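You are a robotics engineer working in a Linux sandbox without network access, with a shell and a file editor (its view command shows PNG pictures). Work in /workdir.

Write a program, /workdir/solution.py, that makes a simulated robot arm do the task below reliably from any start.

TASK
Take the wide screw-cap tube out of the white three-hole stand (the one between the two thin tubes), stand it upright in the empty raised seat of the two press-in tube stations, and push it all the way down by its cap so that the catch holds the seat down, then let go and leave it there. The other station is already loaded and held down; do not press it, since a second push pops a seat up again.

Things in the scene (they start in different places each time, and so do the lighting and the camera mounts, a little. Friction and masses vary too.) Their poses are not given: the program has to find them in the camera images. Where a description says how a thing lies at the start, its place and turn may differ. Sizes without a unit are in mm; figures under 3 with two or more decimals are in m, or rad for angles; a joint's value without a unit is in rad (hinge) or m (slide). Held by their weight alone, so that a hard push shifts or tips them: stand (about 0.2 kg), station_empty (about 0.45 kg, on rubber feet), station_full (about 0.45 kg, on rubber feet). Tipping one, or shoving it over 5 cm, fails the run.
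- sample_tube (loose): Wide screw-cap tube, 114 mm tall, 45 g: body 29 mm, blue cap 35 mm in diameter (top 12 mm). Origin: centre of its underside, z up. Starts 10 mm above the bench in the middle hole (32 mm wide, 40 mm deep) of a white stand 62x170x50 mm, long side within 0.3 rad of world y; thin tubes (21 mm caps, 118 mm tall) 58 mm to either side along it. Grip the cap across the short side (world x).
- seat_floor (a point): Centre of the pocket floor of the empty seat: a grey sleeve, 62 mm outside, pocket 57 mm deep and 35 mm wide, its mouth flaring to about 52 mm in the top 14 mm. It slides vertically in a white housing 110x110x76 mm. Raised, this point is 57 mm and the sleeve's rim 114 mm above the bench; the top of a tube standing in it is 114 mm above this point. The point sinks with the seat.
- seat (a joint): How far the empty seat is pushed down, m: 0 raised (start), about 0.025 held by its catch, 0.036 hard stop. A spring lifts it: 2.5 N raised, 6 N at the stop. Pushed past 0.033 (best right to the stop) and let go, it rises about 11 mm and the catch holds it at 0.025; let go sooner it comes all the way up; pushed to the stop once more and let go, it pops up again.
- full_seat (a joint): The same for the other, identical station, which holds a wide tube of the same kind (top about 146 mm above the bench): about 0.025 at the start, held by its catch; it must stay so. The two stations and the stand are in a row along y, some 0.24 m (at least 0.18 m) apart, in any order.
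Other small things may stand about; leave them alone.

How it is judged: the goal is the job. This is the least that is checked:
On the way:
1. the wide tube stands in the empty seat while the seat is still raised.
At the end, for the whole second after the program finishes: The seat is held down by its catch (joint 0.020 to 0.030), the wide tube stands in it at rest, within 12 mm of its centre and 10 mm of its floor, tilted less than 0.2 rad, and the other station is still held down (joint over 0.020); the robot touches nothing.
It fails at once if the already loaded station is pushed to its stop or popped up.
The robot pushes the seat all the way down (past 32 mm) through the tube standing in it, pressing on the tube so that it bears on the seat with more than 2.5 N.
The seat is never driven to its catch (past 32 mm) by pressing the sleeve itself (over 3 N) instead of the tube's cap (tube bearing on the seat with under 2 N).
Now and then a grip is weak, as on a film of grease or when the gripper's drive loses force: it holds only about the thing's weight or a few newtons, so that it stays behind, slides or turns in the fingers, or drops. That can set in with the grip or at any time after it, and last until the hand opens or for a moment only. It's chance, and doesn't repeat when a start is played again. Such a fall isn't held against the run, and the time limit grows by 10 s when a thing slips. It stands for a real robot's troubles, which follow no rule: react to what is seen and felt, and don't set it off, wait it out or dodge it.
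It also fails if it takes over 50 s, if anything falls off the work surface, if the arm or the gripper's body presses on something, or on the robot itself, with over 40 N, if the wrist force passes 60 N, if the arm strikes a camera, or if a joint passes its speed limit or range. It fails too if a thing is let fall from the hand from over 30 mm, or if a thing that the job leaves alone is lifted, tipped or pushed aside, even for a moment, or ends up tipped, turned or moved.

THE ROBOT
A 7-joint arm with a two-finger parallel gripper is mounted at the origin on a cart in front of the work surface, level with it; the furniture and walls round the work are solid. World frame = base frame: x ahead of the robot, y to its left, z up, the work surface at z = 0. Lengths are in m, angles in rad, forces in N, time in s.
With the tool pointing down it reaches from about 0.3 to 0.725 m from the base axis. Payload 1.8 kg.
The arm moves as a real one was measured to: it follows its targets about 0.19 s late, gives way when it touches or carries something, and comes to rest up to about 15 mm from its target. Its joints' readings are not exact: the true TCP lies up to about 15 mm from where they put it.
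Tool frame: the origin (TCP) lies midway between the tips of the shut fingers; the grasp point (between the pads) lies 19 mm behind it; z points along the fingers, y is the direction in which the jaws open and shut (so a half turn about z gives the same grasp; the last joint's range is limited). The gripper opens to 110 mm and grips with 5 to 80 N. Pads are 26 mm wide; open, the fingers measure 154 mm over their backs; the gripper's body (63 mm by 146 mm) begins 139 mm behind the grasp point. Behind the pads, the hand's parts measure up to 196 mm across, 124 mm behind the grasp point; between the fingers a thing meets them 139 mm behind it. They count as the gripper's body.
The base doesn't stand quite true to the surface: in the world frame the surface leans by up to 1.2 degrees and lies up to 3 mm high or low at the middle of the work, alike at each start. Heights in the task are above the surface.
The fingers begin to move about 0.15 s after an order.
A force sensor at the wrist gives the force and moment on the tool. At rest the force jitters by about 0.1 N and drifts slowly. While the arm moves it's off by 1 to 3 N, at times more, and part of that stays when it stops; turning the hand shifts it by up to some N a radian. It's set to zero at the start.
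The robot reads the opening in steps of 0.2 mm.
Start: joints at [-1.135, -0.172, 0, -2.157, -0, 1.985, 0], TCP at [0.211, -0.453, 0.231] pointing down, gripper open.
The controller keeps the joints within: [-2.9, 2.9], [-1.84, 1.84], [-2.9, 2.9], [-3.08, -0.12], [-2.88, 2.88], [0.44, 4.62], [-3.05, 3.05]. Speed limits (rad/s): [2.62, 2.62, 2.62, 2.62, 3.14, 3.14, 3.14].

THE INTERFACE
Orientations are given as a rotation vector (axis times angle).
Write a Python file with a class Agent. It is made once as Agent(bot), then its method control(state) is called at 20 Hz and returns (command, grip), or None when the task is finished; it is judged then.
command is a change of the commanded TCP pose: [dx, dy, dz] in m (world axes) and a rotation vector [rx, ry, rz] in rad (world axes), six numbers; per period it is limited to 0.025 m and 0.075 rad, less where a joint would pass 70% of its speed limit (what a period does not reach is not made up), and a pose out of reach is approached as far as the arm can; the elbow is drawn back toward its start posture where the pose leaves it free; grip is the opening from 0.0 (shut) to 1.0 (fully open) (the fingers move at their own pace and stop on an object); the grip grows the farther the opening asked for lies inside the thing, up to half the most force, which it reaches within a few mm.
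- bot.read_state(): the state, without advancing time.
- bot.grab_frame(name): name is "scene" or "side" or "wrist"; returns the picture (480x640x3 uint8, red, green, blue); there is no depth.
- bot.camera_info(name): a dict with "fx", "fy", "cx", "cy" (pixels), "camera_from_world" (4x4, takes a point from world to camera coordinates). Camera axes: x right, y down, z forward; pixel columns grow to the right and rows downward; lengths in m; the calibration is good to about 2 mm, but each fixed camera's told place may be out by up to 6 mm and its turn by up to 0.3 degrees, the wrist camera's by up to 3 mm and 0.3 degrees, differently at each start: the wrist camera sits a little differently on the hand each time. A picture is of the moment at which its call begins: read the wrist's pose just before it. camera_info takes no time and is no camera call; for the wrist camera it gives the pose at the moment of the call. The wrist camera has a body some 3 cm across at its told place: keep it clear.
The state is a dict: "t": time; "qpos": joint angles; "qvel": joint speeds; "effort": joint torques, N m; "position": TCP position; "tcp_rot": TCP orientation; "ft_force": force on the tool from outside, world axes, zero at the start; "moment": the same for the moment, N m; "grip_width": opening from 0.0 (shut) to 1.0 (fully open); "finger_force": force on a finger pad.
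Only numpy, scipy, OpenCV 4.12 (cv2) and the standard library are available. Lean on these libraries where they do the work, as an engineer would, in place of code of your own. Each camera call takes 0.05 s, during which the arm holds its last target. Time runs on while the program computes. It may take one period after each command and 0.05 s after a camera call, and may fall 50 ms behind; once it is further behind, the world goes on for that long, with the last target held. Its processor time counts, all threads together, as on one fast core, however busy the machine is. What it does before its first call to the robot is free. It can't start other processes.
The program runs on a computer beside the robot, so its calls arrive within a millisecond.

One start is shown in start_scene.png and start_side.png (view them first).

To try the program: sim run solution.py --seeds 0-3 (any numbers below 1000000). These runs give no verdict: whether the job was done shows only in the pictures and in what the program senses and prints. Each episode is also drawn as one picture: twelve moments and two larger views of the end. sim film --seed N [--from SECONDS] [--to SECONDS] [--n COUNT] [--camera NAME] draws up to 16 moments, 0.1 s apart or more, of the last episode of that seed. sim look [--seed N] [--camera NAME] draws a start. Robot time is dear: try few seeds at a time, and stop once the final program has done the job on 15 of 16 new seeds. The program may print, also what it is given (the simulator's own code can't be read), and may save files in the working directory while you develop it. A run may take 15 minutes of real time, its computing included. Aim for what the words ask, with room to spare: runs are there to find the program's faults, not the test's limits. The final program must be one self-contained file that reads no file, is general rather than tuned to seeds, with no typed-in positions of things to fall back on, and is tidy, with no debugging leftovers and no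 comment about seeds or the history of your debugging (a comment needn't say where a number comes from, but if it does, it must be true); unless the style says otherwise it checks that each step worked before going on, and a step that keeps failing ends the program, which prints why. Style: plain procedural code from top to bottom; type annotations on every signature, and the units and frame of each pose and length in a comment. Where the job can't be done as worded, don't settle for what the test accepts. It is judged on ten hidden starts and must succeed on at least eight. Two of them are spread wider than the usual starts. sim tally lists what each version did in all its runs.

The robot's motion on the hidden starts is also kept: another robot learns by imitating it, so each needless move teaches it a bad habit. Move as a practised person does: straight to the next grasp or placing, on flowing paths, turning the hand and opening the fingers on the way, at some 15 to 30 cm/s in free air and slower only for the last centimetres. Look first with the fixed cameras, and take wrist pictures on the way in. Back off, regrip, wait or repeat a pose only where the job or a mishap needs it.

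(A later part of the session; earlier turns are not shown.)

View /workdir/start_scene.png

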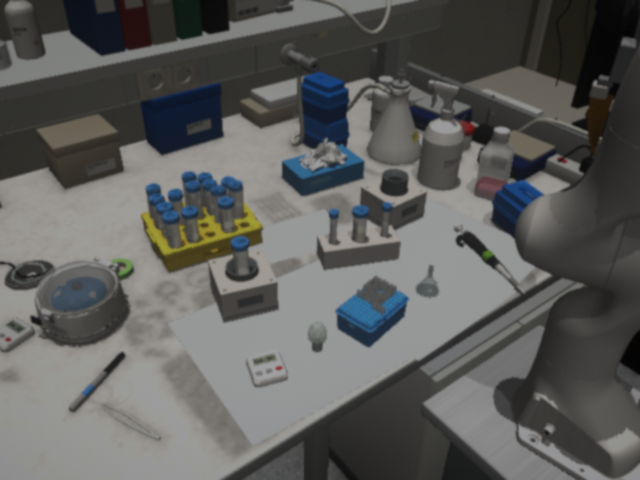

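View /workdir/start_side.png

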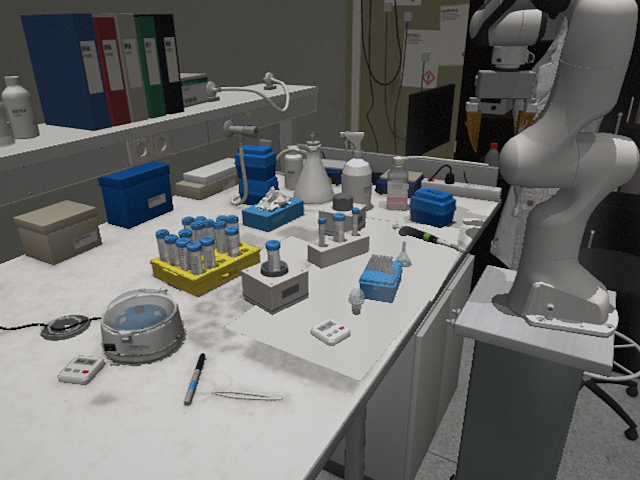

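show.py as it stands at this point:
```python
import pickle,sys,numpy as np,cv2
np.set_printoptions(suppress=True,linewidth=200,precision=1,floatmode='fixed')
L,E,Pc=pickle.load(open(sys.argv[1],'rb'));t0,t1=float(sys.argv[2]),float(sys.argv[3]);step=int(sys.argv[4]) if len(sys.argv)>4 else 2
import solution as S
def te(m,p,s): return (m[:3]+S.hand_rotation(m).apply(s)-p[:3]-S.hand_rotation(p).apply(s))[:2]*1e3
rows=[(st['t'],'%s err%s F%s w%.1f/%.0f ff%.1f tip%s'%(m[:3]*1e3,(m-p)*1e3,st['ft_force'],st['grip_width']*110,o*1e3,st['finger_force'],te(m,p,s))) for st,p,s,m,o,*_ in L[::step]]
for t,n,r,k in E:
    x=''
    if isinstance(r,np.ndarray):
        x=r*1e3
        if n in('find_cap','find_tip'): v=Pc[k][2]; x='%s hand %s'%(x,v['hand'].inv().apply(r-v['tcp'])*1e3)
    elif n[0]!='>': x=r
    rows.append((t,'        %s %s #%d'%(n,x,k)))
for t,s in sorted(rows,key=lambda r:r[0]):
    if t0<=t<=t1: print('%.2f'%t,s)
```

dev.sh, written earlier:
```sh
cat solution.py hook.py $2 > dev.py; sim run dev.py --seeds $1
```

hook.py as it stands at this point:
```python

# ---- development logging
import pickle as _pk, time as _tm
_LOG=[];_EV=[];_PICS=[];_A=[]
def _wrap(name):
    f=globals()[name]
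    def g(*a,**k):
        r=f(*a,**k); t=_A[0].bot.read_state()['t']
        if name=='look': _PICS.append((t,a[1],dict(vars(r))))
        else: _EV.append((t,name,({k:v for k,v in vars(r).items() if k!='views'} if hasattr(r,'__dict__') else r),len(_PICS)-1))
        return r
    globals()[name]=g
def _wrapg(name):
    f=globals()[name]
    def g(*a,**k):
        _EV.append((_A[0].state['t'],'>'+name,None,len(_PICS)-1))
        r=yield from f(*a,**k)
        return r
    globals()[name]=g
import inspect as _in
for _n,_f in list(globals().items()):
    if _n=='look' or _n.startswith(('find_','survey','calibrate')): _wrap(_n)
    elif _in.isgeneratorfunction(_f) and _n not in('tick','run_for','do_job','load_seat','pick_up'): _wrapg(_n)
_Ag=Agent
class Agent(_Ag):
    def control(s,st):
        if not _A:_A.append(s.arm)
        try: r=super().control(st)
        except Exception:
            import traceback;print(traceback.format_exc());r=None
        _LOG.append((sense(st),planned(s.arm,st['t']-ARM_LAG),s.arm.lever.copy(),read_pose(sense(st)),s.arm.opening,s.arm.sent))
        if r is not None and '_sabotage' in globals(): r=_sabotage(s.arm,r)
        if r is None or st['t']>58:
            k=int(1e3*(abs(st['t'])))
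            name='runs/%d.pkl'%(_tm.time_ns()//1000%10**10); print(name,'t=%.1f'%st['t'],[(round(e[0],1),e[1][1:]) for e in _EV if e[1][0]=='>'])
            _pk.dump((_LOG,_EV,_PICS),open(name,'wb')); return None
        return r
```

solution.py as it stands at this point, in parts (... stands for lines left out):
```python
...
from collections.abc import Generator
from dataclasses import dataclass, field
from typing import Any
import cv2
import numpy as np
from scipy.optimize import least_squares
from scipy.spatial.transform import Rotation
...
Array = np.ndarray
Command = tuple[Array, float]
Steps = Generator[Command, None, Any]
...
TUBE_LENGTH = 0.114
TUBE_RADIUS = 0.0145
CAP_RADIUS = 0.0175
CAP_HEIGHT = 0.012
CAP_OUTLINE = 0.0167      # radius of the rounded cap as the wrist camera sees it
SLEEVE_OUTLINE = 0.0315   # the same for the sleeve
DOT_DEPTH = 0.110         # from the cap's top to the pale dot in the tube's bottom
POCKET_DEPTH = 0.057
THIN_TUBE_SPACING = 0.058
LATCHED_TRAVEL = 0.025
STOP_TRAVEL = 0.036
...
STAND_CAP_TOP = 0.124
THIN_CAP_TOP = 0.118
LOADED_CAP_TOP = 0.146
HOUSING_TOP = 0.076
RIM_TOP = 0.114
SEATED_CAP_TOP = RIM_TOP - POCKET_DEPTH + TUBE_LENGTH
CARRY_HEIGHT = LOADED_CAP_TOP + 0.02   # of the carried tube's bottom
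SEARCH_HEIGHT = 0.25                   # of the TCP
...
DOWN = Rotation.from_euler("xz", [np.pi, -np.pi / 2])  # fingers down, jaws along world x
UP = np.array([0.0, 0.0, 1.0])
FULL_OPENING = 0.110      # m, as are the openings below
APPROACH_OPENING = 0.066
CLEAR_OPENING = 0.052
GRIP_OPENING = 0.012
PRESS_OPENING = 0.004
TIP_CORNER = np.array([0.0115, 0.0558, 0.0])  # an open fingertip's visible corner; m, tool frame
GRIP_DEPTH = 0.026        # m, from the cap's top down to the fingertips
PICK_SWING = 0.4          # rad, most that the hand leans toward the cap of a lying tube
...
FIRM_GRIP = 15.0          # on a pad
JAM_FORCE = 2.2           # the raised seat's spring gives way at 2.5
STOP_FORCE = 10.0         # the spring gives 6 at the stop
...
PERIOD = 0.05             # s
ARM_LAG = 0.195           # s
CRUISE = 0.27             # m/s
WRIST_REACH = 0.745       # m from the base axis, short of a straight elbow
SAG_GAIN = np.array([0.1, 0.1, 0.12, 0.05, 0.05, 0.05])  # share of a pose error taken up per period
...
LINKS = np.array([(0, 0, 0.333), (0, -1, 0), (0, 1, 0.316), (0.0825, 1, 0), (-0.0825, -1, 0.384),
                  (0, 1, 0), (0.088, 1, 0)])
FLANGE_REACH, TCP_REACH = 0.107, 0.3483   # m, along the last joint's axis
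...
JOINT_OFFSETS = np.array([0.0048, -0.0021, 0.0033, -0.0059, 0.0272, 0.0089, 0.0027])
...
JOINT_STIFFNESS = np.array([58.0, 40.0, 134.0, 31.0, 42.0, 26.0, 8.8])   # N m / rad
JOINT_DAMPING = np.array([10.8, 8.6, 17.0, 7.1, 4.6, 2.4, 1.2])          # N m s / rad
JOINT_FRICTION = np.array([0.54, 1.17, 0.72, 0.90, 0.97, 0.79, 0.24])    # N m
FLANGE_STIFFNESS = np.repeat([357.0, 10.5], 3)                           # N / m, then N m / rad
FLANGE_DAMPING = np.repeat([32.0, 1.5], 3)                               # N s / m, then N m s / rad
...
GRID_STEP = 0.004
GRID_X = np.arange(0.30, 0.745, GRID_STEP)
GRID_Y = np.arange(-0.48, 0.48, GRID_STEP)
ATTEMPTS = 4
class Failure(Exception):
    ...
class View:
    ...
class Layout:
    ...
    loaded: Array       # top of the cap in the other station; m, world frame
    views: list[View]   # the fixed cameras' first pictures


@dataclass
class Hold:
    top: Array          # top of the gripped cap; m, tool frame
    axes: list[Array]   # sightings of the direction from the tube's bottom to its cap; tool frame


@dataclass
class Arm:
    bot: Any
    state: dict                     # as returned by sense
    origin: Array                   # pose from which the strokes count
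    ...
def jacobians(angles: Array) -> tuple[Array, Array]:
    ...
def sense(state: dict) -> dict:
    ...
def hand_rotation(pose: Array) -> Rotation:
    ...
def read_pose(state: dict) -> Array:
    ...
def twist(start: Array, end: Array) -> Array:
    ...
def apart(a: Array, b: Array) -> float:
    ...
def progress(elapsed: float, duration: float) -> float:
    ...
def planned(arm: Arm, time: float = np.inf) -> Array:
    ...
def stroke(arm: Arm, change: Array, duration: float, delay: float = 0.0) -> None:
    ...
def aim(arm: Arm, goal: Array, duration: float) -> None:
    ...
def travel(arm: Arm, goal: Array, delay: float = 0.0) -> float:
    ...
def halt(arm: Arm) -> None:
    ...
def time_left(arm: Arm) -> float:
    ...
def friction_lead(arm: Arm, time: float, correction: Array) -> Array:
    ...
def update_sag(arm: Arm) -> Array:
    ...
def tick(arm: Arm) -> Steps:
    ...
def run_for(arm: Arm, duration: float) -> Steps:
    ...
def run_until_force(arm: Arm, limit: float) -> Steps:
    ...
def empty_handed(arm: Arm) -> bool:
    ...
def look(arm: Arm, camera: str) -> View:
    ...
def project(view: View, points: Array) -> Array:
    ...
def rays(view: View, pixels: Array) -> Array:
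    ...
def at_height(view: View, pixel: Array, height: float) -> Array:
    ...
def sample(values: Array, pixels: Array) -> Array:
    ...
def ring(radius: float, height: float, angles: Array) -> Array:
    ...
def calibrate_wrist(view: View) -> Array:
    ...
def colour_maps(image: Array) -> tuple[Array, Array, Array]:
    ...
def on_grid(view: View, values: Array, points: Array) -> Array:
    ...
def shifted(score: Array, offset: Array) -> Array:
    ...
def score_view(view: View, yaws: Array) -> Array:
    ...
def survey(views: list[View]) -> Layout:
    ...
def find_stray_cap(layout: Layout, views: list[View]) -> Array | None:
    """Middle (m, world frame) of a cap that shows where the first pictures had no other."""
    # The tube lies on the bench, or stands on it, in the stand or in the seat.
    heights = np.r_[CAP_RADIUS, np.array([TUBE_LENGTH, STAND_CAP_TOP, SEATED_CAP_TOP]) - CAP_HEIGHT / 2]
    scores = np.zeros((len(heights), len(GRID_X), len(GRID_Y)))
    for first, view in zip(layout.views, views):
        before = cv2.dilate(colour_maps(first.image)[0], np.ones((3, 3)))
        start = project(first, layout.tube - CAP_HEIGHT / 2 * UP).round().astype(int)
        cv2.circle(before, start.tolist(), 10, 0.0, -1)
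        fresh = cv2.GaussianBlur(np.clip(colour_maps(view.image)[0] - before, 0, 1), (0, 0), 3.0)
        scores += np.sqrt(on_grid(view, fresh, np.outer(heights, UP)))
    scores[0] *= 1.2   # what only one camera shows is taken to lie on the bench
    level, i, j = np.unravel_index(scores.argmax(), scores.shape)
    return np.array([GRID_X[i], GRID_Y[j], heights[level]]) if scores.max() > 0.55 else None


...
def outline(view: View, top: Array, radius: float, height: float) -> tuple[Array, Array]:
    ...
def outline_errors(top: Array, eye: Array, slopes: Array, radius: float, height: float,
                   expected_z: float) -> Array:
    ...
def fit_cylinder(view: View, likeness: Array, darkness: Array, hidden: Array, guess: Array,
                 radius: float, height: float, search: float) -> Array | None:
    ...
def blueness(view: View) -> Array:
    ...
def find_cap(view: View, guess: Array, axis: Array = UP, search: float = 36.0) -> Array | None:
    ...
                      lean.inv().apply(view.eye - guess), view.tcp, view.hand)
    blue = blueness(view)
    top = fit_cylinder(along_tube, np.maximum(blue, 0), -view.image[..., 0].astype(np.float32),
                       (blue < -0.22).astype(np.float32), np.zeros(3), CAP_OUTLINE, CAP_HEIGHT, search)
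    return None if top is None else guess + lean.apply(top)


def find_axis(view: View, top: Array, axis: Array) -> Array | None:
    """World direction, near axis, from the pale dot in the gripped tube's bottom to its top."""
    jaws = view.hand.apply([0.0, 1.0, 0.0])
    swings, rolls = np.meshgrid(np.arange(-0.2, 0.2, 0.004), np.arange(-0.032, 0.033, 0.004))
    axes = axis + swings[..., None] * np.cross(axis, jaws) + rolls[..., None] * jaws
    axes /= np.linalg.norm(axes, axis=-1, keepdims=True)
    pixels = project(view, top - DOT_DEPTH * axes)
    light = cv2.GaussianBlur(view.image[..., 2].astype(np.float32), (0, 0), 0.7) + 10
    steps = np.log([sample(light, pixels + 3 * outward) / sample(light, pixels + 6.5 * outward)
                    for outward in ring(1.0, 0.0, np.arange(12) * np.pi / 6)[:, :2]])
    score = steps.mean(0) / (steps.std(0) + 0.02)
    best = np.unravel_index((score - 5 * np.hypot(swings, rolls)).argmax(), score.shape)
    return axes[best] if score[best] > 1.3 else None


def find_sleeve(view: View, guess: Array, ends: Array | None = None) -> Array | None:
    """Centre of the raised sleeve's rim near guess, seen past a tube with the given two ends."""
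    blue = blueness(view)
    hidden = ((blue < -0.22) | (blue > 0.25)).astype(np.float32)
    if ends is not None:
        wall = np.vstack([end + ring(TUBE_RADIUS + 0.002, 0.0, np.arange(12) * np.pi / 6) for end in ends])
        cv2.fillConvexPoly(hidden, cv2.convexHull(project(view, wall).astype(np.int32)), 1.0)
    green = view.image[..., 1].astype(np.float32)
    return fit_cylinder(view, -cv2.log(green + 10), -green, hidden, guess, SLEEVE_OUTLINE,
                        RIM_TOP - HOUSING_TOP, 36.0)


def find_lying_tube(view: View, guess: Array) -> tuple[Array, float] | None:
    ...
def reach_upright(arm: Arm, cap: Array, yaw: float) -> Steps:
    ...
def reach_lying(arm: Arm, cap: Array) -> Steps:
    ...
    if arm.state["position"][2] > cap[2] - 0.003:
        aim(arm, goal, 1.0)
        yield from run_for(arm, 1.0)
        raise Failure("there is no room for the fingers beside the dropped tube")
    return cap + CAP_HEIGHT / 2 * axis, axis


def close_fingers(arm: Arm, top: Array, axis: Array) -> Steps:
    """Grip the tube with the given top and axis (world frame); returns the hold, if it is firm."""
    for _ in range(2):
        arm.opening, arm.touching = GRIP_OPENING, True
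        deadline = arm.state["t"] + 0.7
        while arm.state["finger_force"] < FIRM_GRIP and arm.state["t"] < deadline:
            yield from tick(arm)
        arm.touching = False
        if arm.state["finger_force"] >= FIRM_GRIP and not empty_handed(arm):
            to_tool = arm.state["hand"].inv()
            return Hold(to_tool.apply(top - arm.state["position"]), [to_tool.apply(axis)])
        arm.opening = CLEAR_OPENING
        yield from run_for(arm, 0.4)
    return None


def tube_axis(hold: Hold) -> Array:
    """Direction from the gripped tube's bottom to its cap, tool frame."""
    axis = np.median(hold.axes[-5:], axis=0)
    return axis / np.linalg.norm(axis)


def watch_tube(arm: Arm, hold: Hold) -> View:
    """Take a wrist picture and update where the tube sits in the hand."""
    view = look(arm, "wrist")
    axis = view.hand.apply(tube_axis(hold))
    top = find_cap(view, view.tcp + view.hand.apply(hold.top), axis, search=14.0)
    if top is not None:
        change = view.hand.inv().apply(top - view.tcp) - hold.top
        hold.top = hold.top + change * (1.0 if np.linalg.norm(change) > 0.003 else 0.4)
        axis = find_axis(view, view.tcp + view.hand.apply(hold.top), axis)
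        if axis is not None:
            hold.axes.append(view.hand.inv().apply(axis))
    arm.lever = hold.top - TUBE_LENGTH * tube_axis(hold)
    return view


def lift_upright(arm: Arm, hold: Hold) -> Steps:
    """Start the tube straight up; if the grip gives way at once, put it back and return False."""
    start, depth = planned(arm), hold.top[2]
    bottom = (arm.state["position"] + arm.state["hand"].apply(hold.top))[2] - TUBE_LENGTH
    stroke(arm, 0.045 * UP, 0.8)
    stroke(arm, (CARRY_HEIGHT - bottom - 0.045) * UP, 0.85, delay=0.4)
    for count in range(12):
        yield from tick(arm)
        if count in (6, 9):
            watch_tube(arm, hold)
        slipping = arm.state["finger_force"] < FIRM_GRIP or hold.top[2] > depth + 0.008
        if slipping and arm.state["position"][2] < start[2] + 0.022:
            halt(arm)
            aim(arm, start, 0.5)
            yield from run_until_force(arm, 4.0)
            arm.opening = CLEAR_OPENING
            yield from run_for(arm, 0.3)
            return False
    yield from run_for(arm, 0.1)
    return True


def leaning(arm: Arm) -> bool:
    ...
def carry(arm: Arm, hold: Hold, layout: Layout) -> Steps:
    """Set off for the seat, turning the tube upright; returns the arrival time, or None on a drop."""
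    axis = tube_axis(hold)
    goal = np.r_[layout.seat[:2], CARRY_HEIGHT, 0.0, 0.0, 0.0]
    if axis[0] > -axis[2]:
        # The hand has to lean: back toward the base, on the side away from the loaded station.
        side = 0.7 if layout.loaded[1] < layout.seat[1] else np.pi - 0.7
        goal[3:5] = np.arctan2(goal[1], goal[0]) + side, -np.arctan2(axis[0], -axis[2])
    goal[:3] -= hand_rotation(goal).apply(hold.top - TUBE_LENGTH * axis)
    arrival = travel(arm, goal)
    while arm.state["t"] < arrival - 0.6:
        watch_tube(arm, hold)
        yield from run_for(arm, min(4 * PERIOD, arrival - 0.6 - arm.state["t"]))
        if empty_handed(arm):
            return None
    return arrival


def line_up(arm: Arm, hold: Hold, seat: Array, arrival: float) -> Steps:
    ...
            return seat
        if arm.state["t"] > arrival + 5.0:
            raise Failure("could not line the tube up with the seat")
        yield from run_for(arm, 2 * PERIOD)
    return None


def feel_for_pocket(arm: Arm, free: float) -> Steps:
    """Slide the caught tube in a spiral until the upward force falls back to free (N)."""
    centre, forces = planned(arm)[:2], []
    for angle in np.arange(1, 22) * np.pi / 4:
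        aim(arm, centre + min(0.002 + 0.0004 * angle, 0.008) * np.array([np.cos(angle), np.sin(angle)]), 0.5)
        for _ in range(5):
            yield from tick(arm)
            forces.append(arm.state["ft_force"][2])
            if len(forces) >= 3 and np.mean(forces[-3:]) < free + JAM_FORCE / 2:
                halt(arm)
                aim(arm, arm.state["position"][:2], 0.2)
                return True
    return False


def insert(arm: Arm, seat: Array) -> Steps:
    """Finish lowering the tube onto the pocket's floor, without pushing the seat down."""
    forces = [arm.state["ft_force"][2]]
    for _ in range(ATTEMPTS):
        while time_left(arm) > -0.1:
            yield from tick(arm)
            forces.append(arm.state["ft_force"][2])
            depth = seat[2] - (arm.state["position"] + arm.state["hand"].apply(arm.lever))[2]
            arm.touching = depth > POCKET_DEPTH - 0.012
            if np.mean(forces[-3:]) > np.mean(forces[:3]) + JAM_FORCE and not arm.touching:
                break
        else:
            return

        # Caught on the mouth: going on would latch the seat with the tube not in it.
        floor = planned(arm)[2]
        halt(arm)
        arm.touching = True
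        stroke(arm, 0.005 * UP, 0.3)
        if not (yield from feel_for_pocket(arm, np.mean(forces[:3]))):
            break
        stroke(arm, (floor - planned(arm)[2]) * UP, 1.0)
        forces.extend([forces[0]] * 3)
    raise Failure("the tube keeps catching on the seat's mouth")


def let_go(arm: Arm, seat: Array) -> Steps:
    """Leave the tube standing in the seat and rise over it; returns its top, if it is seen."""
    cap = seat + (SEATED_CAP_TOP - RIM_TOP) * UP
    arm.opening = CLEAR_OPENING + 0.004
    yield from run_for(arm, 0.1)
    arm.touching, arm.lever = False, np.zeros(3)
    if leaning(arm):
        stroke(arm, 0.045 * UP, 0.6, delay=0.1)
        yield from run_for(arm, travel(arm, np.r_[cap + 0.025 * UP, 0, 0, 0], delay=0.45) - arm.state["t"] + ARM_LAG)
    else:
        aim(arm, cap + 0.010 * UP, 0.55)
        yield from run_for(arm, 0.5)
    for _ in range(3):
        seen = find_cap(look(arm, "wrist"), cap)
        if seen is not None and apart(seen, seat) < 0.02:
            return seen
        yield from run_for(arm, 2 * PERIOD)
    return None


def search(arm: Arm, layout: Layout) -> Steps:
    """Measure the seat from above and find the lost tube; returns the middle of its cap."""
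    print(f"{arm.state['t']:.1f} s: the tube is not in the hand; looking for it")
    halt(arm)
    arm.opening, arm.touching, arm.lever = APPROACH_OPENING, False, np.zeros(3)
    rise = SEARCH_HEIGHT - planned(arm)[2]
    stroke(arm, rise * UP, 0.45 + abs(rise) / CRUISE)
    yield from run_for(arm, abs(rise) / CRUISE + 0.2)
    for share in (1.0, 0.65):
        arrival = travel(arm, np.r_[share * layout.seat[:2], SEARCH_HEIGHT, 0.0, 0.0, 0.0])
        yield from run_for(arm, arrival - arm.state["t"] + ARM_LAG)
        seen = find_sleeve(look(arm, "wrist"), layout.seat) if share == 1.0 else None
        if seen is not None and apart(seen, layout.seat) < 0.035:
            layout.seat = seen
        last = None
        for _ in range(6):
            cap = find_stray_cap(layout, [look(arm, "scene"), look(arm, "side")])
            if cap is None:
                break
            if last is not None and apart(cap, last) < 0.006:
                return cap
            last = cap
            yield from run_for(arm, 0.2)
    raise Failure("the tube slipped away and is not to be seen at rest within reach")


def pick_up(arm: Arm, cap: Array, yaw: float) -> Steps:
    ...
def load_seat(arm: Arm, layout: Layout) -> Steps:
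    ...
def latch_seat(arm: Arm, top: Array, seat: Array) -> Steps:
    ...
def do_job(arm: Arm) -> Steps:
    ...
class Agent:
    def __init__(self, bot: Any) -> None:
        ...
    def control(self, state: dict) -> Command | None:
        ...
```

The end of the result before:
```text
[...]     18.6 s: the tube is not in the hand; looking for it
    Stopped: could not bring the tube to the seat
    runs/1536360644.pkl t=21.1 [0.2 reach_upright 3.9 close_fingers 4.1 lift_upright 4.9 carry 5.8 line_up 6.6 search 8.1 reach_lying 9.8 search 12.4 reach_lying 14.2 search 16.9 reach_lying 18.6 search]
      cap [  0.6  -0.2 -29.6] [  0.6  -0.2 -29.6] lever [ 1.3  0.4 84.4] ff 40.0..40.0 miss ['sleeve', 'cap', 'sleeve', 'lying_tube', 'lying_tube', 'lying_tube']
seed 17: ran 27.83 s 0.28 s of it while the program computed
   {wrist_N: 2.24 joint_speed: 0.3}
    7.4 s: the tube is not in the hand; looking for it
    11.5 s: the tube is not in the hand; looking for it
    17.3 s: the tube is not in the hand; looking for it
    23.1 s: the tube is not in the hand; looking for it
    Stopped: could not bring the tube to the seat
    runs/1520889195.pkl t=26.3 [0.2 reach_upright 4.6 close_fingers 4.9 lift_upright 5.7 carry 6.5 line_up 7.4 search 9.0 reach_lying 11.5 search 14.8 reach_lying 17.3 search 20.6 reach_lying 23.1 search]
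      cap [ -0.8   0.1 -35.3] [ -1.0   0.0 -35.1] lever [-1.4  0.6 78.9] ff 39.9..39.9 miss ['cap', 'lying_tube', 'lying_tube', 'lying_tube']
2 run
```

```bash
cd /workdir; python3 show.py runs/1468282944.pkl 7.5 13 3 | cut -c1-130; python3 - <<'E'
import pickle,numpy as np,cv2,solution as S
ims=[]
for f in ('1536360644','1520889195'):
    L,E,Pc=pickle.load(open('runs/%s.pkl'%f,'rb'))
    e=[e for e in E if e[1]=='find_stray_cap'][1];print(e);k=e[3]
    for j in (k-1,k,k+1):
        v=S.View(**Pc[j][2]);im=v.image[...,::-1].copy();cv2.circle(im,S.project(v,e[2]).astype(int).tolist(),14,(0,0,255),1);ims.append(im)
L,E,Pc=pickle.load(open('runs/1301873852.pkl','rb'));ims+=[cv2.resize(Pc[k][2]['image'][170:350,200:440,::-1],(640,480)) for k in (12,14,16)]
cv2.imwrite('pics/v.png',np.vstack([np.hstack(ims[i:i+3]) for i in (0,3,6)]))
E
```

View /workdir/pics/v.png

```text
7.58 [499.3 303.1 185.0] err[0.3 1.0 0.8 4.6 0.2 2.9] F[0.1 0.6 0.4] w29.4/12 ff23.3 tip[0.1 1.0]
7.73 [500.5 303.4 177.3] err[ 1.4  1.0  3.1  3.3  1.7 -1.1] F[0.4 0.7 1.4] w29.4/12 ff23.3 tip[1.5 1.2]
7.78         >feel_for_pocket  #26
7.88 [500.7 303.5 169.5] err[ 1.5  0.9 11.7  2.1  2.4 -2.8] F[0.2 1.0 3.6] w27.9/12 ff40.1 tip[1.7 1.2]
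8.03 [500.0 302.7 166.8] err[ 0.8  0.1  8.8  1.9 -0.5 -0.4] F[0.7 0.9 2.8] w27.9/12 ff40.1 tip[0.8 0.1]
8.18 [500.6 303.5 167.5] err[ 0.9  0.4  5.5  3.0 -1.2 -2.7] F[0.1 1.1 2.6] w27.9/12 ff40.1 tip[1.1 0.3]
8.33 [500.6 304.0 167.5] err[ 0.0  0.0  4.7  4.1 -2.8 -4.0] F[-0.3  0.5  3.1] w27.9/12 ff40.1 tip[ 0.4 -0.2]
8.48 [500.3 304.4 167.4] err[ 0.3 -0.3  4.6  4.4 -4.5 -4.7] F[0.1 0.5 3.2] w27.9/12 ff40.1 tip[ 0.7 -0.6]
8.63 [500.1 304.7 167.8] err[ 1.2 -0.4  5.0  4.4 -5.8 -6.2] F[-0.1  0.3  2.7] w27.9/12 ff40.1 tip[ 1.7 -0.8]
8.78 [499.3 304.9 168.1] err[ 1.6  0.2  5.3  2.2 -4.4 -5.5] F[0.8 0.1 2.9] w27.9/12 ff40.1 tip[ 2.0 -0.2]
8.93 [499.3 304.9 168.8] err[ 2.5  0.9  6.0 -1.9  0.7 -5.1] F[0.5 0.4 2.4] w27.9/12 ff40.1 tip[2.9 1.0]
9.08 [499.5 303.4 168.7] err[ 3.3  0.7  5.9 -3.8  4.8 -5.3] F[0.3 0.6 2.5] w27.9/12 ff40.1 tip[3.7 1.1]
9.23 [499.5 301.9 168.9] err[ 3.1  0.7  6.1 -4.9  7.3 -5.3] F[0.6 0.4 2.6] w27.9/12 ff40.1 tip[3.6 1.3]
9.38 [499.6 301.3 169.0] err[ 2.5  1.4  6.2 -4.9  8.6 -5.1] F[0.3 0.8 2.6] w27.9/12 ff40.1 tip[2.9 2.1]
9.53 [499.9 300.6 168.8] err[ 1.4  1.5  6.0 -4.2  8.3 -4.9] F[0.1 1.1 2.8] w27.9/12 ff40.1 tip[1.8 2.2]
9.68 [500.4 300.0 168.8] err[ 0.2  1.1  6.0 -3.1  7.4 -5.7] F[-0.3  1.0  3.0] w27.9/12 ff40.1 tip[0.7 1.7]
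9.83 [500.9 300.2 168.8] err[-1.0  0.6  6.0 -2.8  6.8 -6.4] F[-0.6  0.6  2.6] w27.9/12 ff40.1 tip[-0.4  1.2]
9.98 [501.1 301.9 168.5] err[-1.9  0.8  5.7 -0.4  6.3 -6.6] F[-0.7  0.7  2.8] w27.9/12 ff40.2 tip[-1.4  1.4]
10.13 [501.0 304.0 168.4] err[-2.5  1.0  5.6  2.8  5.4 -5.8] F[-0.1 -0.2  3.0] w27.9/12 ff40.1 tip[-2.0  1.5]
10.28 [500.9 305.0 168.3] err[-2.0 -0.0  5.5  3.8  4.3 -5.7] F[-0.1 -0.2  3.2] w27.9/12 ff40.1 tip[-1.5  0.4]
10.43 [500.6 305.5 168.2] err[-1.0 -1.0  5.4  3.6  2.5 -6.7] F[ 0.3 -0.9  2.8] w27.9/12 ff40.1 tip[-0.4 -0.8]
10.58 [500.1 306.4 168.2] err[ 0.6 -1.0  5.4  3.2  1.8 -7.1] F[ 0.9 -0.5  3.2] w27.9/12 ff40.1 tip[ 1.2 -0.9]
10.73 [499.5 306.7 168.3] err[ 2.3 -0.3  5.5  3.5  1.1 -7.5] F[ 0.9 -0.4  2.7] w27.9/12 ff40.1 tip[ 2.9 -0.2]
10.88 [498.8 305.6 168.5] err[ 3.6 -0.2  5.7  2.7  0.1 -7.7] F[1.4 0.7 2.7] w27.9/12 ff40.2 tip[ 4.3 -0.2]
11.03 [498.3 303.2 168.9] err[ 4.3 -0.4  6.1 -1.5  0.8 -6.7] F[2.1 1.2 2.5] w27.9/12 ff40.2 tip[ 4.9 -0.4]
11.18 [498.2 301.1 169.6] err[ 4.3 -0.1  6.8 -4.0  3.3 -5.6] F[1.5 0.8 2.3] w27.9/12 ff40.2 tip[4.7 0.2]
11.33 [498.5 299.8 169.9] err[ 3.5  1.1  7.1 -4.7  5.2 -4.6] F[1.4 1.2 2.3] w27.9/12 ff40.2 tip[3.9 1.5]
11.48 [498.9 298.9 169.8] err[ 1.7  1.8  7.0 -4.6  6.7 -3.5] F[0.8 1.2 2.2] w27.9/12 ff40.2 tip[2.0 2.4]
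11.63 [499.5 297.8 169.7] err[-0.3  1.3  6.8 -3.8  6.0 -3.4] F[1.0 1.4 2.9] w27.9/12 ff40.2 tip[-0.1  1.8]
11.78 [499.6 297.3 169.8] err[-3.0 -0.0  7.0 -3.7  3.7 -0.1] F[0.7 0.9 2.3] w27.9/12 ff40.2 tip[-3.0  0.3]
11.93 [499.9 299.1 169.7] err[-4.8 -0.2  6.9 -1.4  1.8  3.1] F[0.7 1.1 2.2] w27.9/12 ff40.2 tip[-5.0 -0.1]
12.08 [500.2 301.9 169.4] err[-5.7 -0.3  6.6  3.0 -0.6  5.3] F[0.4 0.3 2.7] w27.9/12 ff40.2 tip[-6.1 -0.3]
12.23 [500.4 303.9 169.1] err[-4.9 -1.4  6.3  4.3 -3.2  6.6] F[0.8 0.7 2.6] w27.9/12 ff40.2 tip[-5.5 -1.6]
12.38 [500.0 305.1 169.1] err[-3.7 -2.8  6.3  4.3 -5.5  5.4] F[0.9 0.1 2.6] w27.9/12 ff40.2 tip[-4.1 -3.3]
12.53 [499.2 306.2 169.1] err[-1.4 -3.2  6.2  3.9 -7.4  4.3] F[ 2.0 -0.5  2.7] w27.9/12 ff40.2 tip[-1.8 -3.8]
12.68 [499.0 307.8 169.1] err[ 1.6 -1.7  6.3  3.2 -6.1  1.6] F[ 2.0 -0.5  3.0] w27.9/12 ff40.2 tip[ 1.4 -2.2]
12.83 [498.5 307.6 169.1] err[ 4.3 -0.5  6.3  3.1 -4.7 -1.8] F[2.1 0.2 3.0] w27.9/12 ff40.2 tip[ 4.4 -0.9]
12.98 [498.1 304.9 169.3] err[ 5.7 -0.4  6.5 -0.8 -3.1 -4.5] F[1.4 1.3 2.9] w27.9/12 ff40.2 tip[ 6.1 -0.6]
(8.1417, 'find_stray_cap', array([ 0.352 , -0.428 ,  0.0175]), 25)
(9.025, 'find_stray_cap', array([ 0.352 , -0.412 ,  0.0175]), 27)
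```

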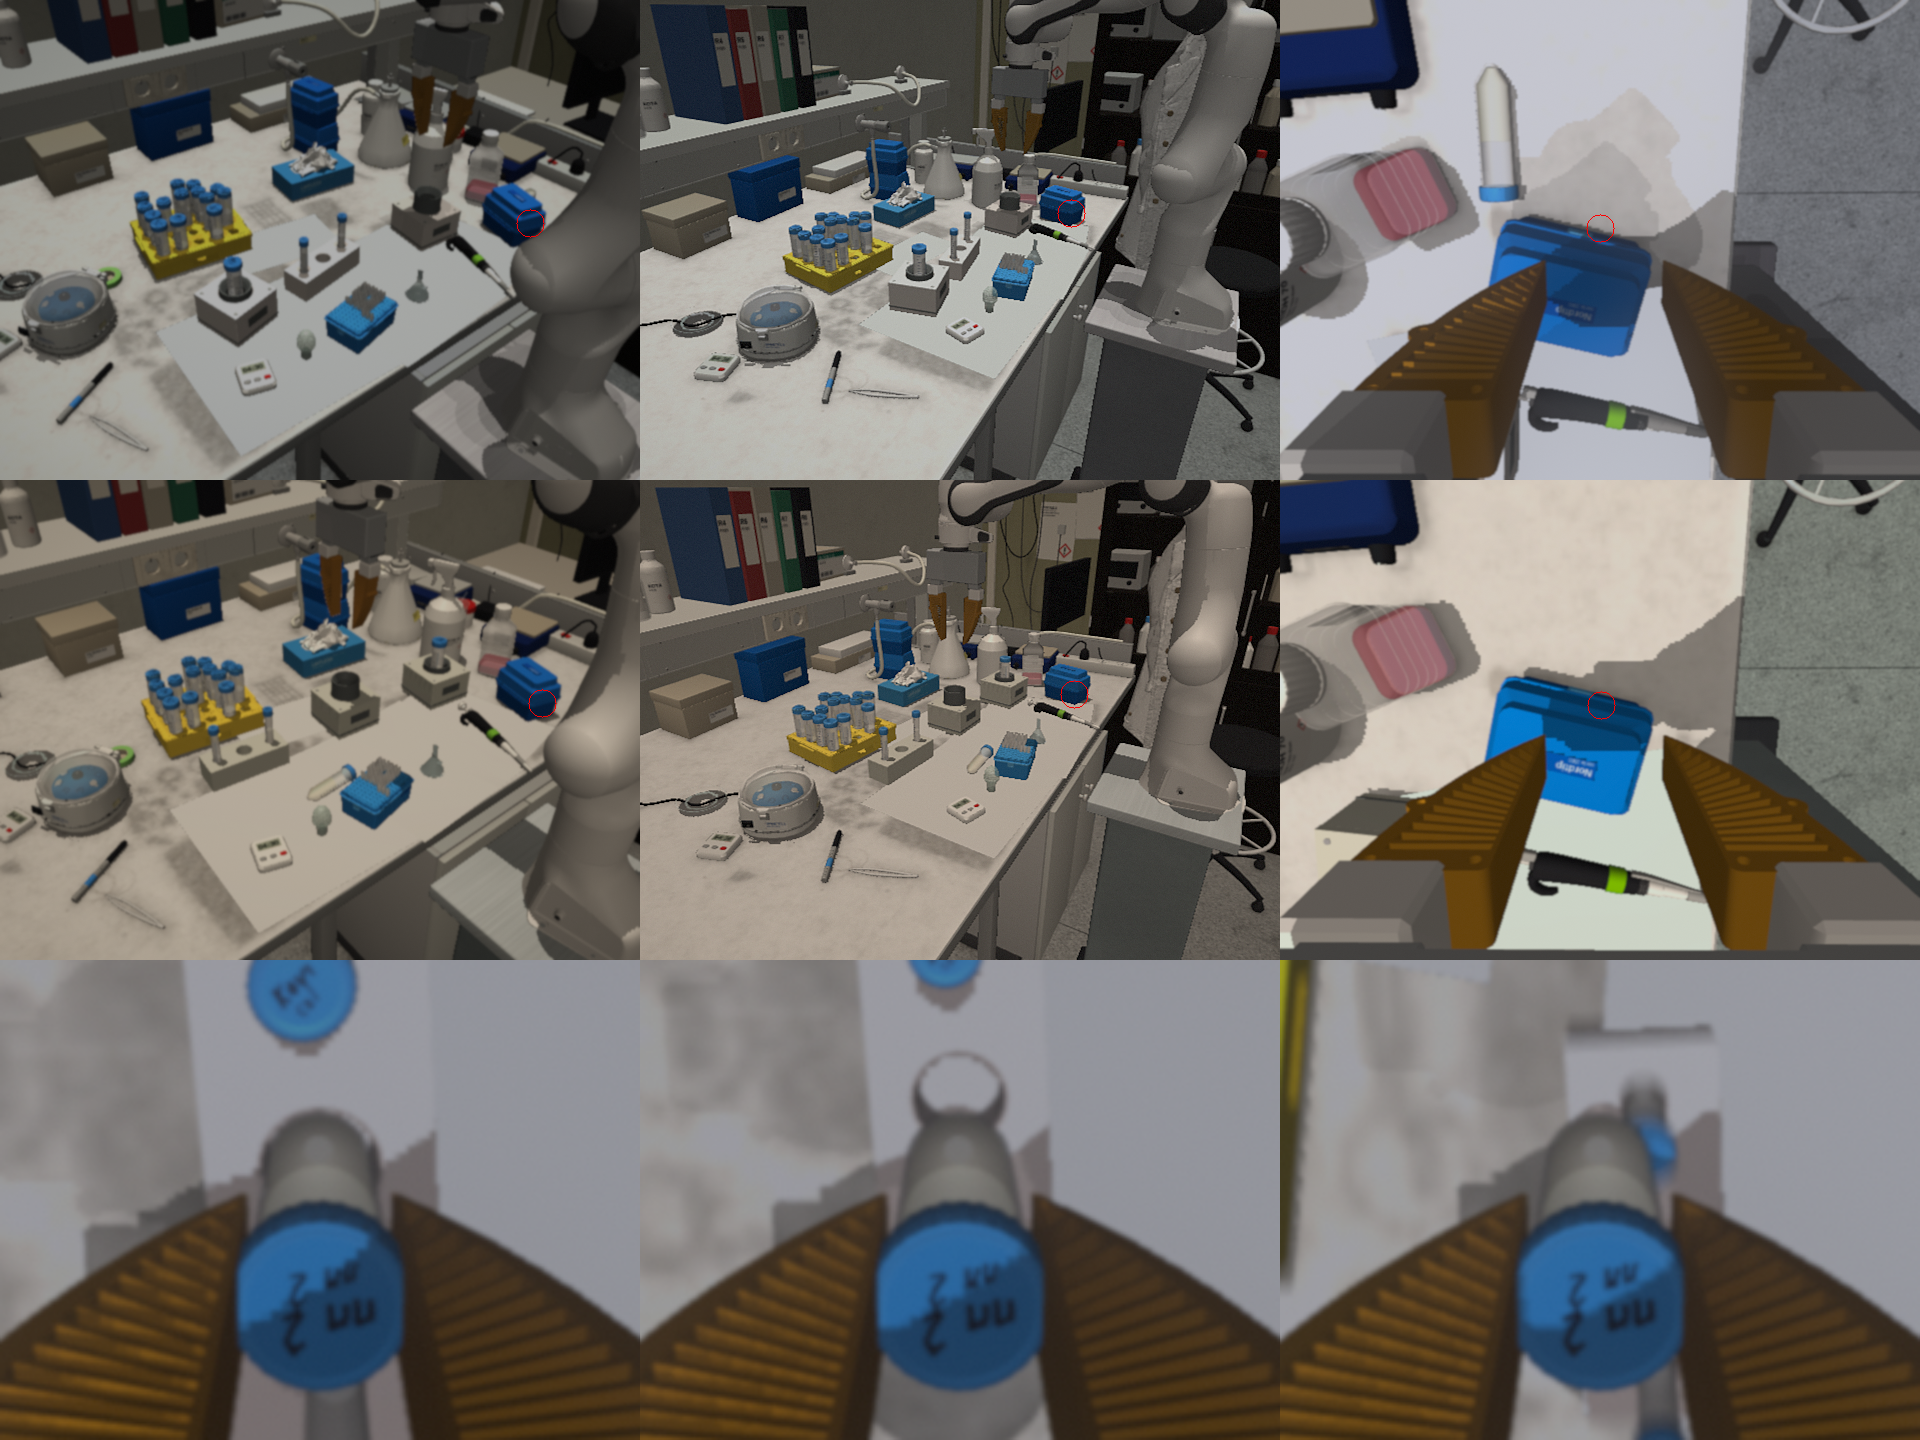

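```bash
cd /workdir; python3 - <<'E'
s=open('solution.py').read()
def rep(a,b):
    global s
    assert s.count(a)==1,a
    s=s.replace(a,b)
def repb(a,b,new):
    global s
    i=s.index(a);j=s.index(b);s=s[:i]+new+s[j:]
rep('''    axes: list[Array]   # sightings of the direction from the tube's bottom to its cap; tool frame
''','''    axis: Array         # direction from the tube's bottom to its cap; tool frame
    choices: Array      # grid of directions that the axis may take; tool frame
    evidence: Array     # for each of them, from the recent pictures
''')
repb("def find_axis(","def find_sleeve(",'''def dot_likeness(view: View, points: Array) -> Array:
    """For a grid of world points, how well each shows the pale dot in the tube's bottom."""
    pixels = project(view, points)
    light = cv2.GaussianBlur(view.image[..., 2].astype(np.float32), (0, 0), 0.7) + 10
    steps = np.log([sample(light, pixels + 3 * outward) / sample(light, pixels + 6.5 * outward)
                    for outward in ring(1.0, 0.0, np.arange(12) * np.pi / 6)[:, :2]])
    return steps.mean(0) / (steps.std(0) + 0.02)


''')
rep('''            to_tool = arm.state["hand"].inv()
            return Hold(to_tool.apply(top - arm.state["position"]), [to_tool.apply(axis)])''','''            return new_hold(*arm.state["hand"].inv().apply([top - arm.state["position"], axis]))''')
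rep("def close_fingers(",'''def new_hold(top: Array, axis: Array) -> Hold:
    """The hold on a tube just gripped (top in m and axis, tool frame), which may yet turn a little."""
    swings, rolls = np.meshgrid(np.arange(-0.24, 0.241, 0.004), np.arange(-0.048, 0.049, 0.004))
    turns = np.outer(swings, [0, 1, 0]) + np.outer(rolls, np.cross(axis, [0, 1, 0]))
    return Hold(top, axis, Rotation.from_rotvec(turns).apply(axis).reshape(*swings.shape, 3), np.zeros(swings.shape))


def close_fingers(''')
repb("def tube_axis(","def lift_upright(",'''def watch_tube(arm: Arm, hold: Hold) -> View:
    """Take a wrist picture and update where the tube sits in the hand."""
    view = look(arm, "wrist")
    top = find_cap(view, view.tcp + view.hand.apply(hold.top), view.hand.apply(hold.axis), search=14.0)
    if top is not None:
        change = view.hand.inv().apply(top - view.tcp) - hold.top
        hold.top = hold.top + change * (1.0 if np.linalg.norm(change) > 0.003 else 0.4)
        dots = view.tcp + (hold.top - DOT_DEPTH * hold.choices) @ view.hand.as_matrix().T
        hold.evidence += 0.3 * (dot_likeness(view, dots) - hold.evidence)
        favour = hold.evidence - 3 * np.linalg.norm(hold.choices - hold.axis, axis=-1)
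        if favour.max() > 0.8:
            hold.axis = hold.choices[np.unravel_index(favour.argmax(), favour.shape)]
    arm.lever = hold.top - TUBE_LENGTH * hold.axis
    return view


''')
rep("    axis = tube_axis(hold)\n    goal","    axis = hold.axis\n    goal")
repb("def feel_for_pocket(","def let_go(",'''def insert(arm: Arm, seat: Array) -> Steps:
    """Finish lowering the tube onto the pocket's floor, without pushing the seat down."""
    floor, free = planned(arm)[:3], []
    retries = np.vstack([ring(0.003, 0.0, np.array([0, 2, 4]) * np.pi / 3),
                         ring(0.006, 0.0, np.array([5, 6, 1, 2, 3, 4]) * np.pi / 3)])
    for offset in (*retries, None):
        forces = []
        while time_left(arm) > -0.1:
            yield from tick(arm)
            forces.append(arm.state["ft_force"][2])
            free = free if len(free) >= 3 else list(forces)
            depth = seat[2] - (arm.state["position"] + arm.state["hand"].apply(arm.lever))[2]
            arm.touching = depth > POCKET_DEPTH - 0.012
            if len(forces) >= 3 and np.mean(forces[-3:]) > np.mean(free) + JAM_FORCE and not arm.touching:
                break
        else:
            return

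        # Caught on the mouth: going on would latch the seat with the tube not in it.
        halt(arm)
        stroke(arm, (floor[2] + POCKET_DEPTH + 0.003 - planned(arm)[2]) * UP, 0.45)
        yield from run_for(arm, 0.35)
        if offset is not None:
            aim(arm, (floor + offset)[:2], 0.3)
            yield from run_for(arm, 0.35)
            aim(arm, floor + offset, 1.4)
    raise Failure("the tube keeps catching on the seat's mouth")


''')
rep('''        fresh = cv2.GaussianBlur(np.clip(colour_maps(view.image)[0] - before, 0, 1), (0, 0), 3.0)
''','''        blue = colour_maps(view.image)[0]
        boxes = cv2.dilate(cv2.erode(blue, np.ones((19, 19))), np.ones((39, 39)))
        fresh = cv2.GaussianBlur(np.clip(blue - np.maximum(before, boxes), 0, 1), (0, 0), 3.0)
''')
open('solution.py','w').write(s)
E
cat > off5.py <<'E'
import pickle,glob,numpy as np,solution as S,types,time
np.set_printoptions(suppress=True,linewidth=220,precision=1,floatmode='fixed')
for f in sorted(glob.glob('runs/1*.pkl'))+['runs/414745465.pkl','runs/445371991.pkl','runs/446272362.pkl']:
    L,E,Pc=pickle.load(open(f,'rb'));t0=[e[0] for e in E if e[1] in('>lift_upright','>carry')][0];t1=([e[0] for e in E if e[1] in('>let_go','>search','>press')]+[99])[0]
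    ev=[e for e in E if e[1]=='find_cap' and e[2] is not None and t0<e[0]<t1];v=S.View(**Pc[ev[0][3]][2])
    h=S.new_hold(v.hand.inv().apply(ev[0][2]-v.tcp),-S.UP);arm=types.SimpleNamespace();o=[];T=time.process_time()
    for e in ev:
        S.look=lambda a,c:S.View(**Pc[e[3]][2]);S.watch_tube(arm,h);o.append(-h.axis[:2]*114)
    o=np.array(o);print(f,'%.1f'%h.evidence.max(),o[[0,2,4,6,-5,-3,-1]].ravel(),'%.0f ms'%((time.process_time()-T)/len(ev)*1e3))
    for e in [e for e in E if e[1]=='find_stray_cap'][1:2]:
        lay=S.Layout(**{'loaded':None,**[x[2] for x in E if x[1]=='survey'][0]},views=[S.View(**Pc[k][2]) for k in(1,2)])
        print('   stray',e[2]*1e3,S.find_stray_cap(lay,[S.View(**Pc[k][2]) for k in(e[3]-1,e[3])]) .__class__ is np.ndarray and S.find_stray_cap(lay,[S.View(**Pc[k][2]) for k in(e[3]-1,e[3])])*1e3)
E
OMP_NUM_THREADS=1 python3 off5.py
```

```text
runs/1135078468.pkl 1.8 [ 0.0  0.0  0.9 -0.0  0.9 -0.0  0.9 -0.0  0.9 -0.0  0.9 -0.0  0.9 -0.0] 16 ms
runs/1138080341.pkl 1.5 [0.0 0.0 0.5 0.9 0.5 0.9 0.5 0.9 0.5 0.9 0.5 0.9 0.5 0.9] 16 ms
runs/1138243350.pkl 1.8 [ 0.0  0.0  1.4 -0.5  1.4 -0.5  1.4 -0.5  1.4 -0.5  1.4 -0.5  1.8 -0.5] 9 ms
runs/1140693930.pkl 2.7 [ 0.0  0.0  0.9 -3.2  0.9 -3.2  0.9 -3.2  0.9 -3.2  0.9 -3.2  0.9 -3.2] 12 ms
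runs/1203977283.pkl 5.8 [1.4 0.5 0.9 0.5 0.5 0.5 0.5 0.5 0.5 0.5 0.5 0.5 0.5 0.5] 9 ms
runs/1208220056.pkl 3.8 [ 0.5 -2.3  0.5 -2.3  0.5 -2.7  0.5 -2.7  0.9 -2.7  0.9 -2.7  0.9 -2.7] 11 ms
runs/1271717416.pkl 1.4 [ 0.0  0.0  0.9 -0.0  0.9 -0.0  0.9 -0.0  0.9 -0.0  0.9 -0.0  0.9 -0.5] 9 ms
   stray [576.0 -20.0  57.5] [620.0 -60.0  17.5]
Traceback (most recent call last):
  File "/workdir/off5.py", line 9, in <module>
    o=np.array(o);print(f,'%.1f'%h.evidence.max(),o[[0,2,4,6,-5,-3,-1]].ravel(),'%.0f ms'%((time.process_time()-T)/len(ev)*1e3))
                                                  ~^^^^^^^^^^^^^^^^^^^^
IndexError: index 6 is out of bounds for axis 0 with size 6
```

```bash
cd /workdir; sed -i 's/o\[\[0,2,4,6,-5,-3,-1\]\]/o[np.linspace(0,len(o)-1,7).astype(int)]/' off5.py; OMP_NUM_THREADS=1 python3 off5.py | tail -n +9; sh dev.sh 18-19 sab_jam.py | python3 summ.py;  sh dev.sh 20-23 sab_drop.py | python3 summ.py
```

```text
runs/1273276254.pkl 3.5 [ 0.9  0.9  0.9  0.9  0.9  0.9  0.5  0.9  0.0  0.9 -0.5  0.9 -0.5  0.9] 13 ms
   stray [724.0  48.0  17.5] [724.0  48.0  17.5]
runs/1301873852.pkl 1.1 [ 0.0  0.0  0.0  0.0  1.4 -0.5  1.4 -0.5  1.4 -0.5  1.4 -0.5  1.4 -0.5] 9 ms
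   stray [728.0  52.0  17.5] [728.0  52.0  17.5]
runs/1468282944.pkl 3.5 [ 0.9 -2.7  0.5 -1.8  0.5 -1.4  0.5 -1.4  0.5 -1.4  0.5 -1.4  0.5 -1.4] 10 ms
runs/1520889195.pkl 3.4 [ 0.9  0.5  0.9  0.5  0.0  0.9 -0.5  0.9 -0.5  0.9 -0.5  0.9  0.0  0.9] 9 ms
   stray [ 352.0 -412.0   17.5] [444.0  88.0  17.5]
runs/1536360644.pkl 1.5 [0.0 0.0 0.5 0.5 0.9 0.5 0.9 0.5 0.9 0.5 0.9 0.5 0.9 0.5] 9 ms
   stray [ 352.0 -428.0   17.5] [ 616.0 -100.0   17.5]
runs/414745465.pkl 1.9 [0.0 0.0 3.2 2.3 3.6 2.7 3.6 2.7 3.6 2.7 4.1 3.2 4.1 3.2] 11 ms
runs/445371991.pkl 2.3 [0.0 0.0 1.8 0.9 1.8 1.4 1.8 1.4 1.8 1.4 1.8 1.4 1.8 1.4] 9 ms
runs/446272362.pkl 2.2 [0.0 0.0 1.8 1.8 1.4 1.8 1.4 1.8 1.4 1.8 1.4 1.8 1.4 2.3] 9 ms
seed 18: ran 25.47 s 0.12 s of it while the program computed
   {wrist_N: 15.56 joint_speed: 0.29}
    offset [ 0.00447766 -0.00044782  0.        ]
    24.1 s: the tube stands in the latched seat
    runs/1663959226.pkl t=24.1 [0.2 reach_upright 4.5 close_fingers 4.8 lift_upright 5.6 carry 6.5 line_up 8.0 insert 21.0 let_go 21.7 latch_seat 22.3 ruf]
      cap [  0.0   0.3 -32.7] [ -0.2   0.2 -32.2] lever [ 0.9 -0.4 81.8] ff 40.0..40.0 miss []
      mouth [ 4.7 -2.3] [-1.6  1.5] Fz -1.2..3.8 end z -55.6 Fend 0.7 caps [-0.2  2.7 60.7] [-0.3 -0.1 37.2]
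seed 19: ran 20.13 s 0.13 s of it while the program computed
   {wrist_N: 15.12 joint_speed: 0.38}
    offset [-0.00070237  0.00444485  0.        ]
    18.8 s: the tube stands in the latched seat
    runs/1663810481.pkl t=18.7 [0.2 reach_upright 4.1 close_fingers 4.4 lift_upright 5.2 carry 5.9 line_up 8.2 insert 15.7 let_go 16.3 latch_seat 16.9 ruf]
      cap [  1.3   0.3 -31.6] [  1.1   0.2 -31.2] lever [ 3.4 -1.8 82.7] ff 40.0..40.0 miss ['sleeve', 'sleeve']
      mouth [2.5 8.2] [ 1.6 -0.5] Fz -2.5..3.0 end z -57.0 Fend 0.9 caps [ 2.8  1.4 58.1] [ 1.8  0.6 34.3]
2 run
seed 20: ran 14.89 s 0.19 s of it while the program computed
   {wrist_N: 13.18 joint_speed: 0.34}
    8.8 s: the tube is not in the hand; looking for it
    13.5 s: the tube stands in the latched seat
    runs/1713162540.pkl t=13.5 [0.2 reach_upright 4.7 close_fingers 5.0 lift_upright 5.2 ruf 5.9 close_fingers 6.2 lift_upright 7.0 carry 7.9 line_up 8.8 search 10.4 let_go 11.0 latch_seat 11.6 ruf]
      cap [ -0.4  -0.5 -27.6] [  0.5   0.0 -30.3] lever [ 0.2 -0.1 83.3] ff 1.8..40.7 miss ['cap', 'cap']
seed 21: stopped at 35.63 s: the program stopped with an error or used up its computing time 35.63 s 0.12 s of it while the program computed
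   {wrist_N: 2.68 joint_speed: 0.35}
    Traceback most recent call last:
      File "/workdir/dev.py" line 941 in control
        _pk.dump_LOG_EV_PICSopennamewb; return None
        ~~~~~~~~^^^^^^^^^^^^^^^^^^^^^^^^^^^^^^^^^^
    OSError: [Errno 27] File too large
    7.4 s: the tube is not in the hand; looking for it
    14.7 s: the tube is not in the hand; looking for it
    23.4 s: the tube is not in the hand; looking for it
    32.2 s: the tube is not in the hand; looking for it
    Stopped: could not bring the tube to the seat
    runs/1748876409.pkl t=35.5 [0.2 reach_upright 4.8 close_fingers 5.1 lift_upright 5.9 carry 7.4 search 9.4 reach_upright 14.7 search 18.1 reach_upright 23.4 search 26.9 reach_upright 32.2 search]
Traceback (most recent call last):
  File "/workdir/summ.py", line 8, in <module>
    L,E,Pc=pickle.load(open(m.group(),'rb'))
           ~~~~~~~~~~~^^^^^^^^^^^^^^^^^^^^^^
_pickle.UnpicklingError: pickle data was truncated
```

```bash
cd /workdir; python3 - <<'E'
s=open('solution.py').read()
def rep(a,b):
    global s
    assert s.count(a)==1,a
    s=s.replace(a,b)
rep('''        start = project(first, layout.tube - CAP_HEIGHT / 2 * UP).round().astype(int)
        cv2.circle(before, start.tolist(), 10, 0.0, -1)
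''','')
rep('''    # The tube lies on the bench, or stands on it, in the stand or in the seat.
    heights = np.r_[CAP_RADIUS, np.array([TUBE_LENGTH, STAND_CAP_TOP, SEATED_CAP_TOP]) - CAP_HEIGHT / 2]
''','''    # The tube lies on the bench, or stands on it or in the seat.
    heights = [CAP_RADIUS, TUBE_LENGTH - CAP_HEIGHT / 2, SEATED_CAP_TOP - CAP_HEIGHT / 2]
''')
rep("where the first pictures had no other.","where the first pictures had none.")
rep('''    rise = SEARCH_HEIGHT - planned(arm)[2]
''','''    yield from run_for(arm, 0.35)
    seen = find_cap(look(arm, "wrist"), layout.tube)
    if seen is not None and np.linalg.norm(seen - layout.tube) < 0.025 and abs(seen[2] - STAND_CAP_TOP) < 0.012:
        return seen - CAP_HEIGHT / 2 * UP   # it has stayed in the stand

    rise = SEARCH_HEIGHT - planned(arm)[2]
''')
rep('"""Measure the seat from above and find the lost tube; returns the middle of its cap."""','"""Find the lost tube, measuring the seat from above on the way; returns the middle of its cap."""')
rep('''ring(0.003, 0.0, np.array([0, 2, 4]) * np.pi / 3),
                         ring(0.006, 0.0, np.array([5, 6, 1, 2, 3, 4]) * np.pi / 3)])''','''ring(0.0035, 0.0, np.arange(4) * np.pi / 2), ring(0.007, 0.0, np.arange(7) * 0.9)])''')
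open('solution.py','w').write(s)
h=open('hook.py').read()
h=h.replace("_pk.dump((_LOG","""[p[2].update(image=cv2.imdecode(cv2.imencode('.png',p[2]['image'][::4,::4])[1],1)) for p in _PICS[62:-4]]; _pk.dump((_LOG""")
open('hook.py','w').write(h)
E
rm runs/1748876409.pkl; sim tally | tail -5; sh dev.sh 21-24 sab_drop.py | python3 summ.py; ls -t pics | head -4
```

```text
version 11, dev.py: 1 runs, on seeds 14; peak wrist force 4 N, highest fall 0 mm, largest shift of a thing to be left alone 0 mm
version 12, dev.py: 2 runs, on seeds 16-17; peak wrist force 2 N, highest fall 102 mm, largest shift of a thing to be left alone 0 mm
version 13, dev.py: 2 runs, on seeds 18-19; peak wrist force 16 N, highest fall 0 mm, largest shift of a thing to be left alone 1 mm
version 14, dev.py: 4 runs, on seeds 20-23; peak wrist force 16 N, highest fall 77 mm, largest shift of a thing to be left alone 10 mm
The program as it stands hasn't run.
seed 21: ran 12.45 s 0.2 s of it while the program computed
   {wrist_N: 2.65 joint_speed: 0.41}
    7.1 s: the tube is not in the hand; looking for it
    Stopped: the tube slipped away and is not to be seen at rest within reach
    runs/1805004801.pkl t=11.0 [0.2 reach_upright 4.8 close_fingers 5.1 lift_upright 5.9 carry 7.1 search]
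      cap [ -1.9   0.1 -33.5] [ -1.8   0.0 -33.8] lever [-2.2 -0.5 80.2] ff 40.0..40.1 miss ['cap', 'cap', 'stray_cap', 'stray_cap']
film_48_19.png
film_48_18.png
v.png
film_46_17.png
Traceback (most recent call last):
  File "/workdir/summ.py", line 17, in <module>
    ti=[e[0] for e in E if e[1]=='>line_up'][-1]
       ~~~~~~~~~~~~~~~~~~~~~~~~~~~~~~~~~~~~~^^^^
IndexError: list index out of range
```

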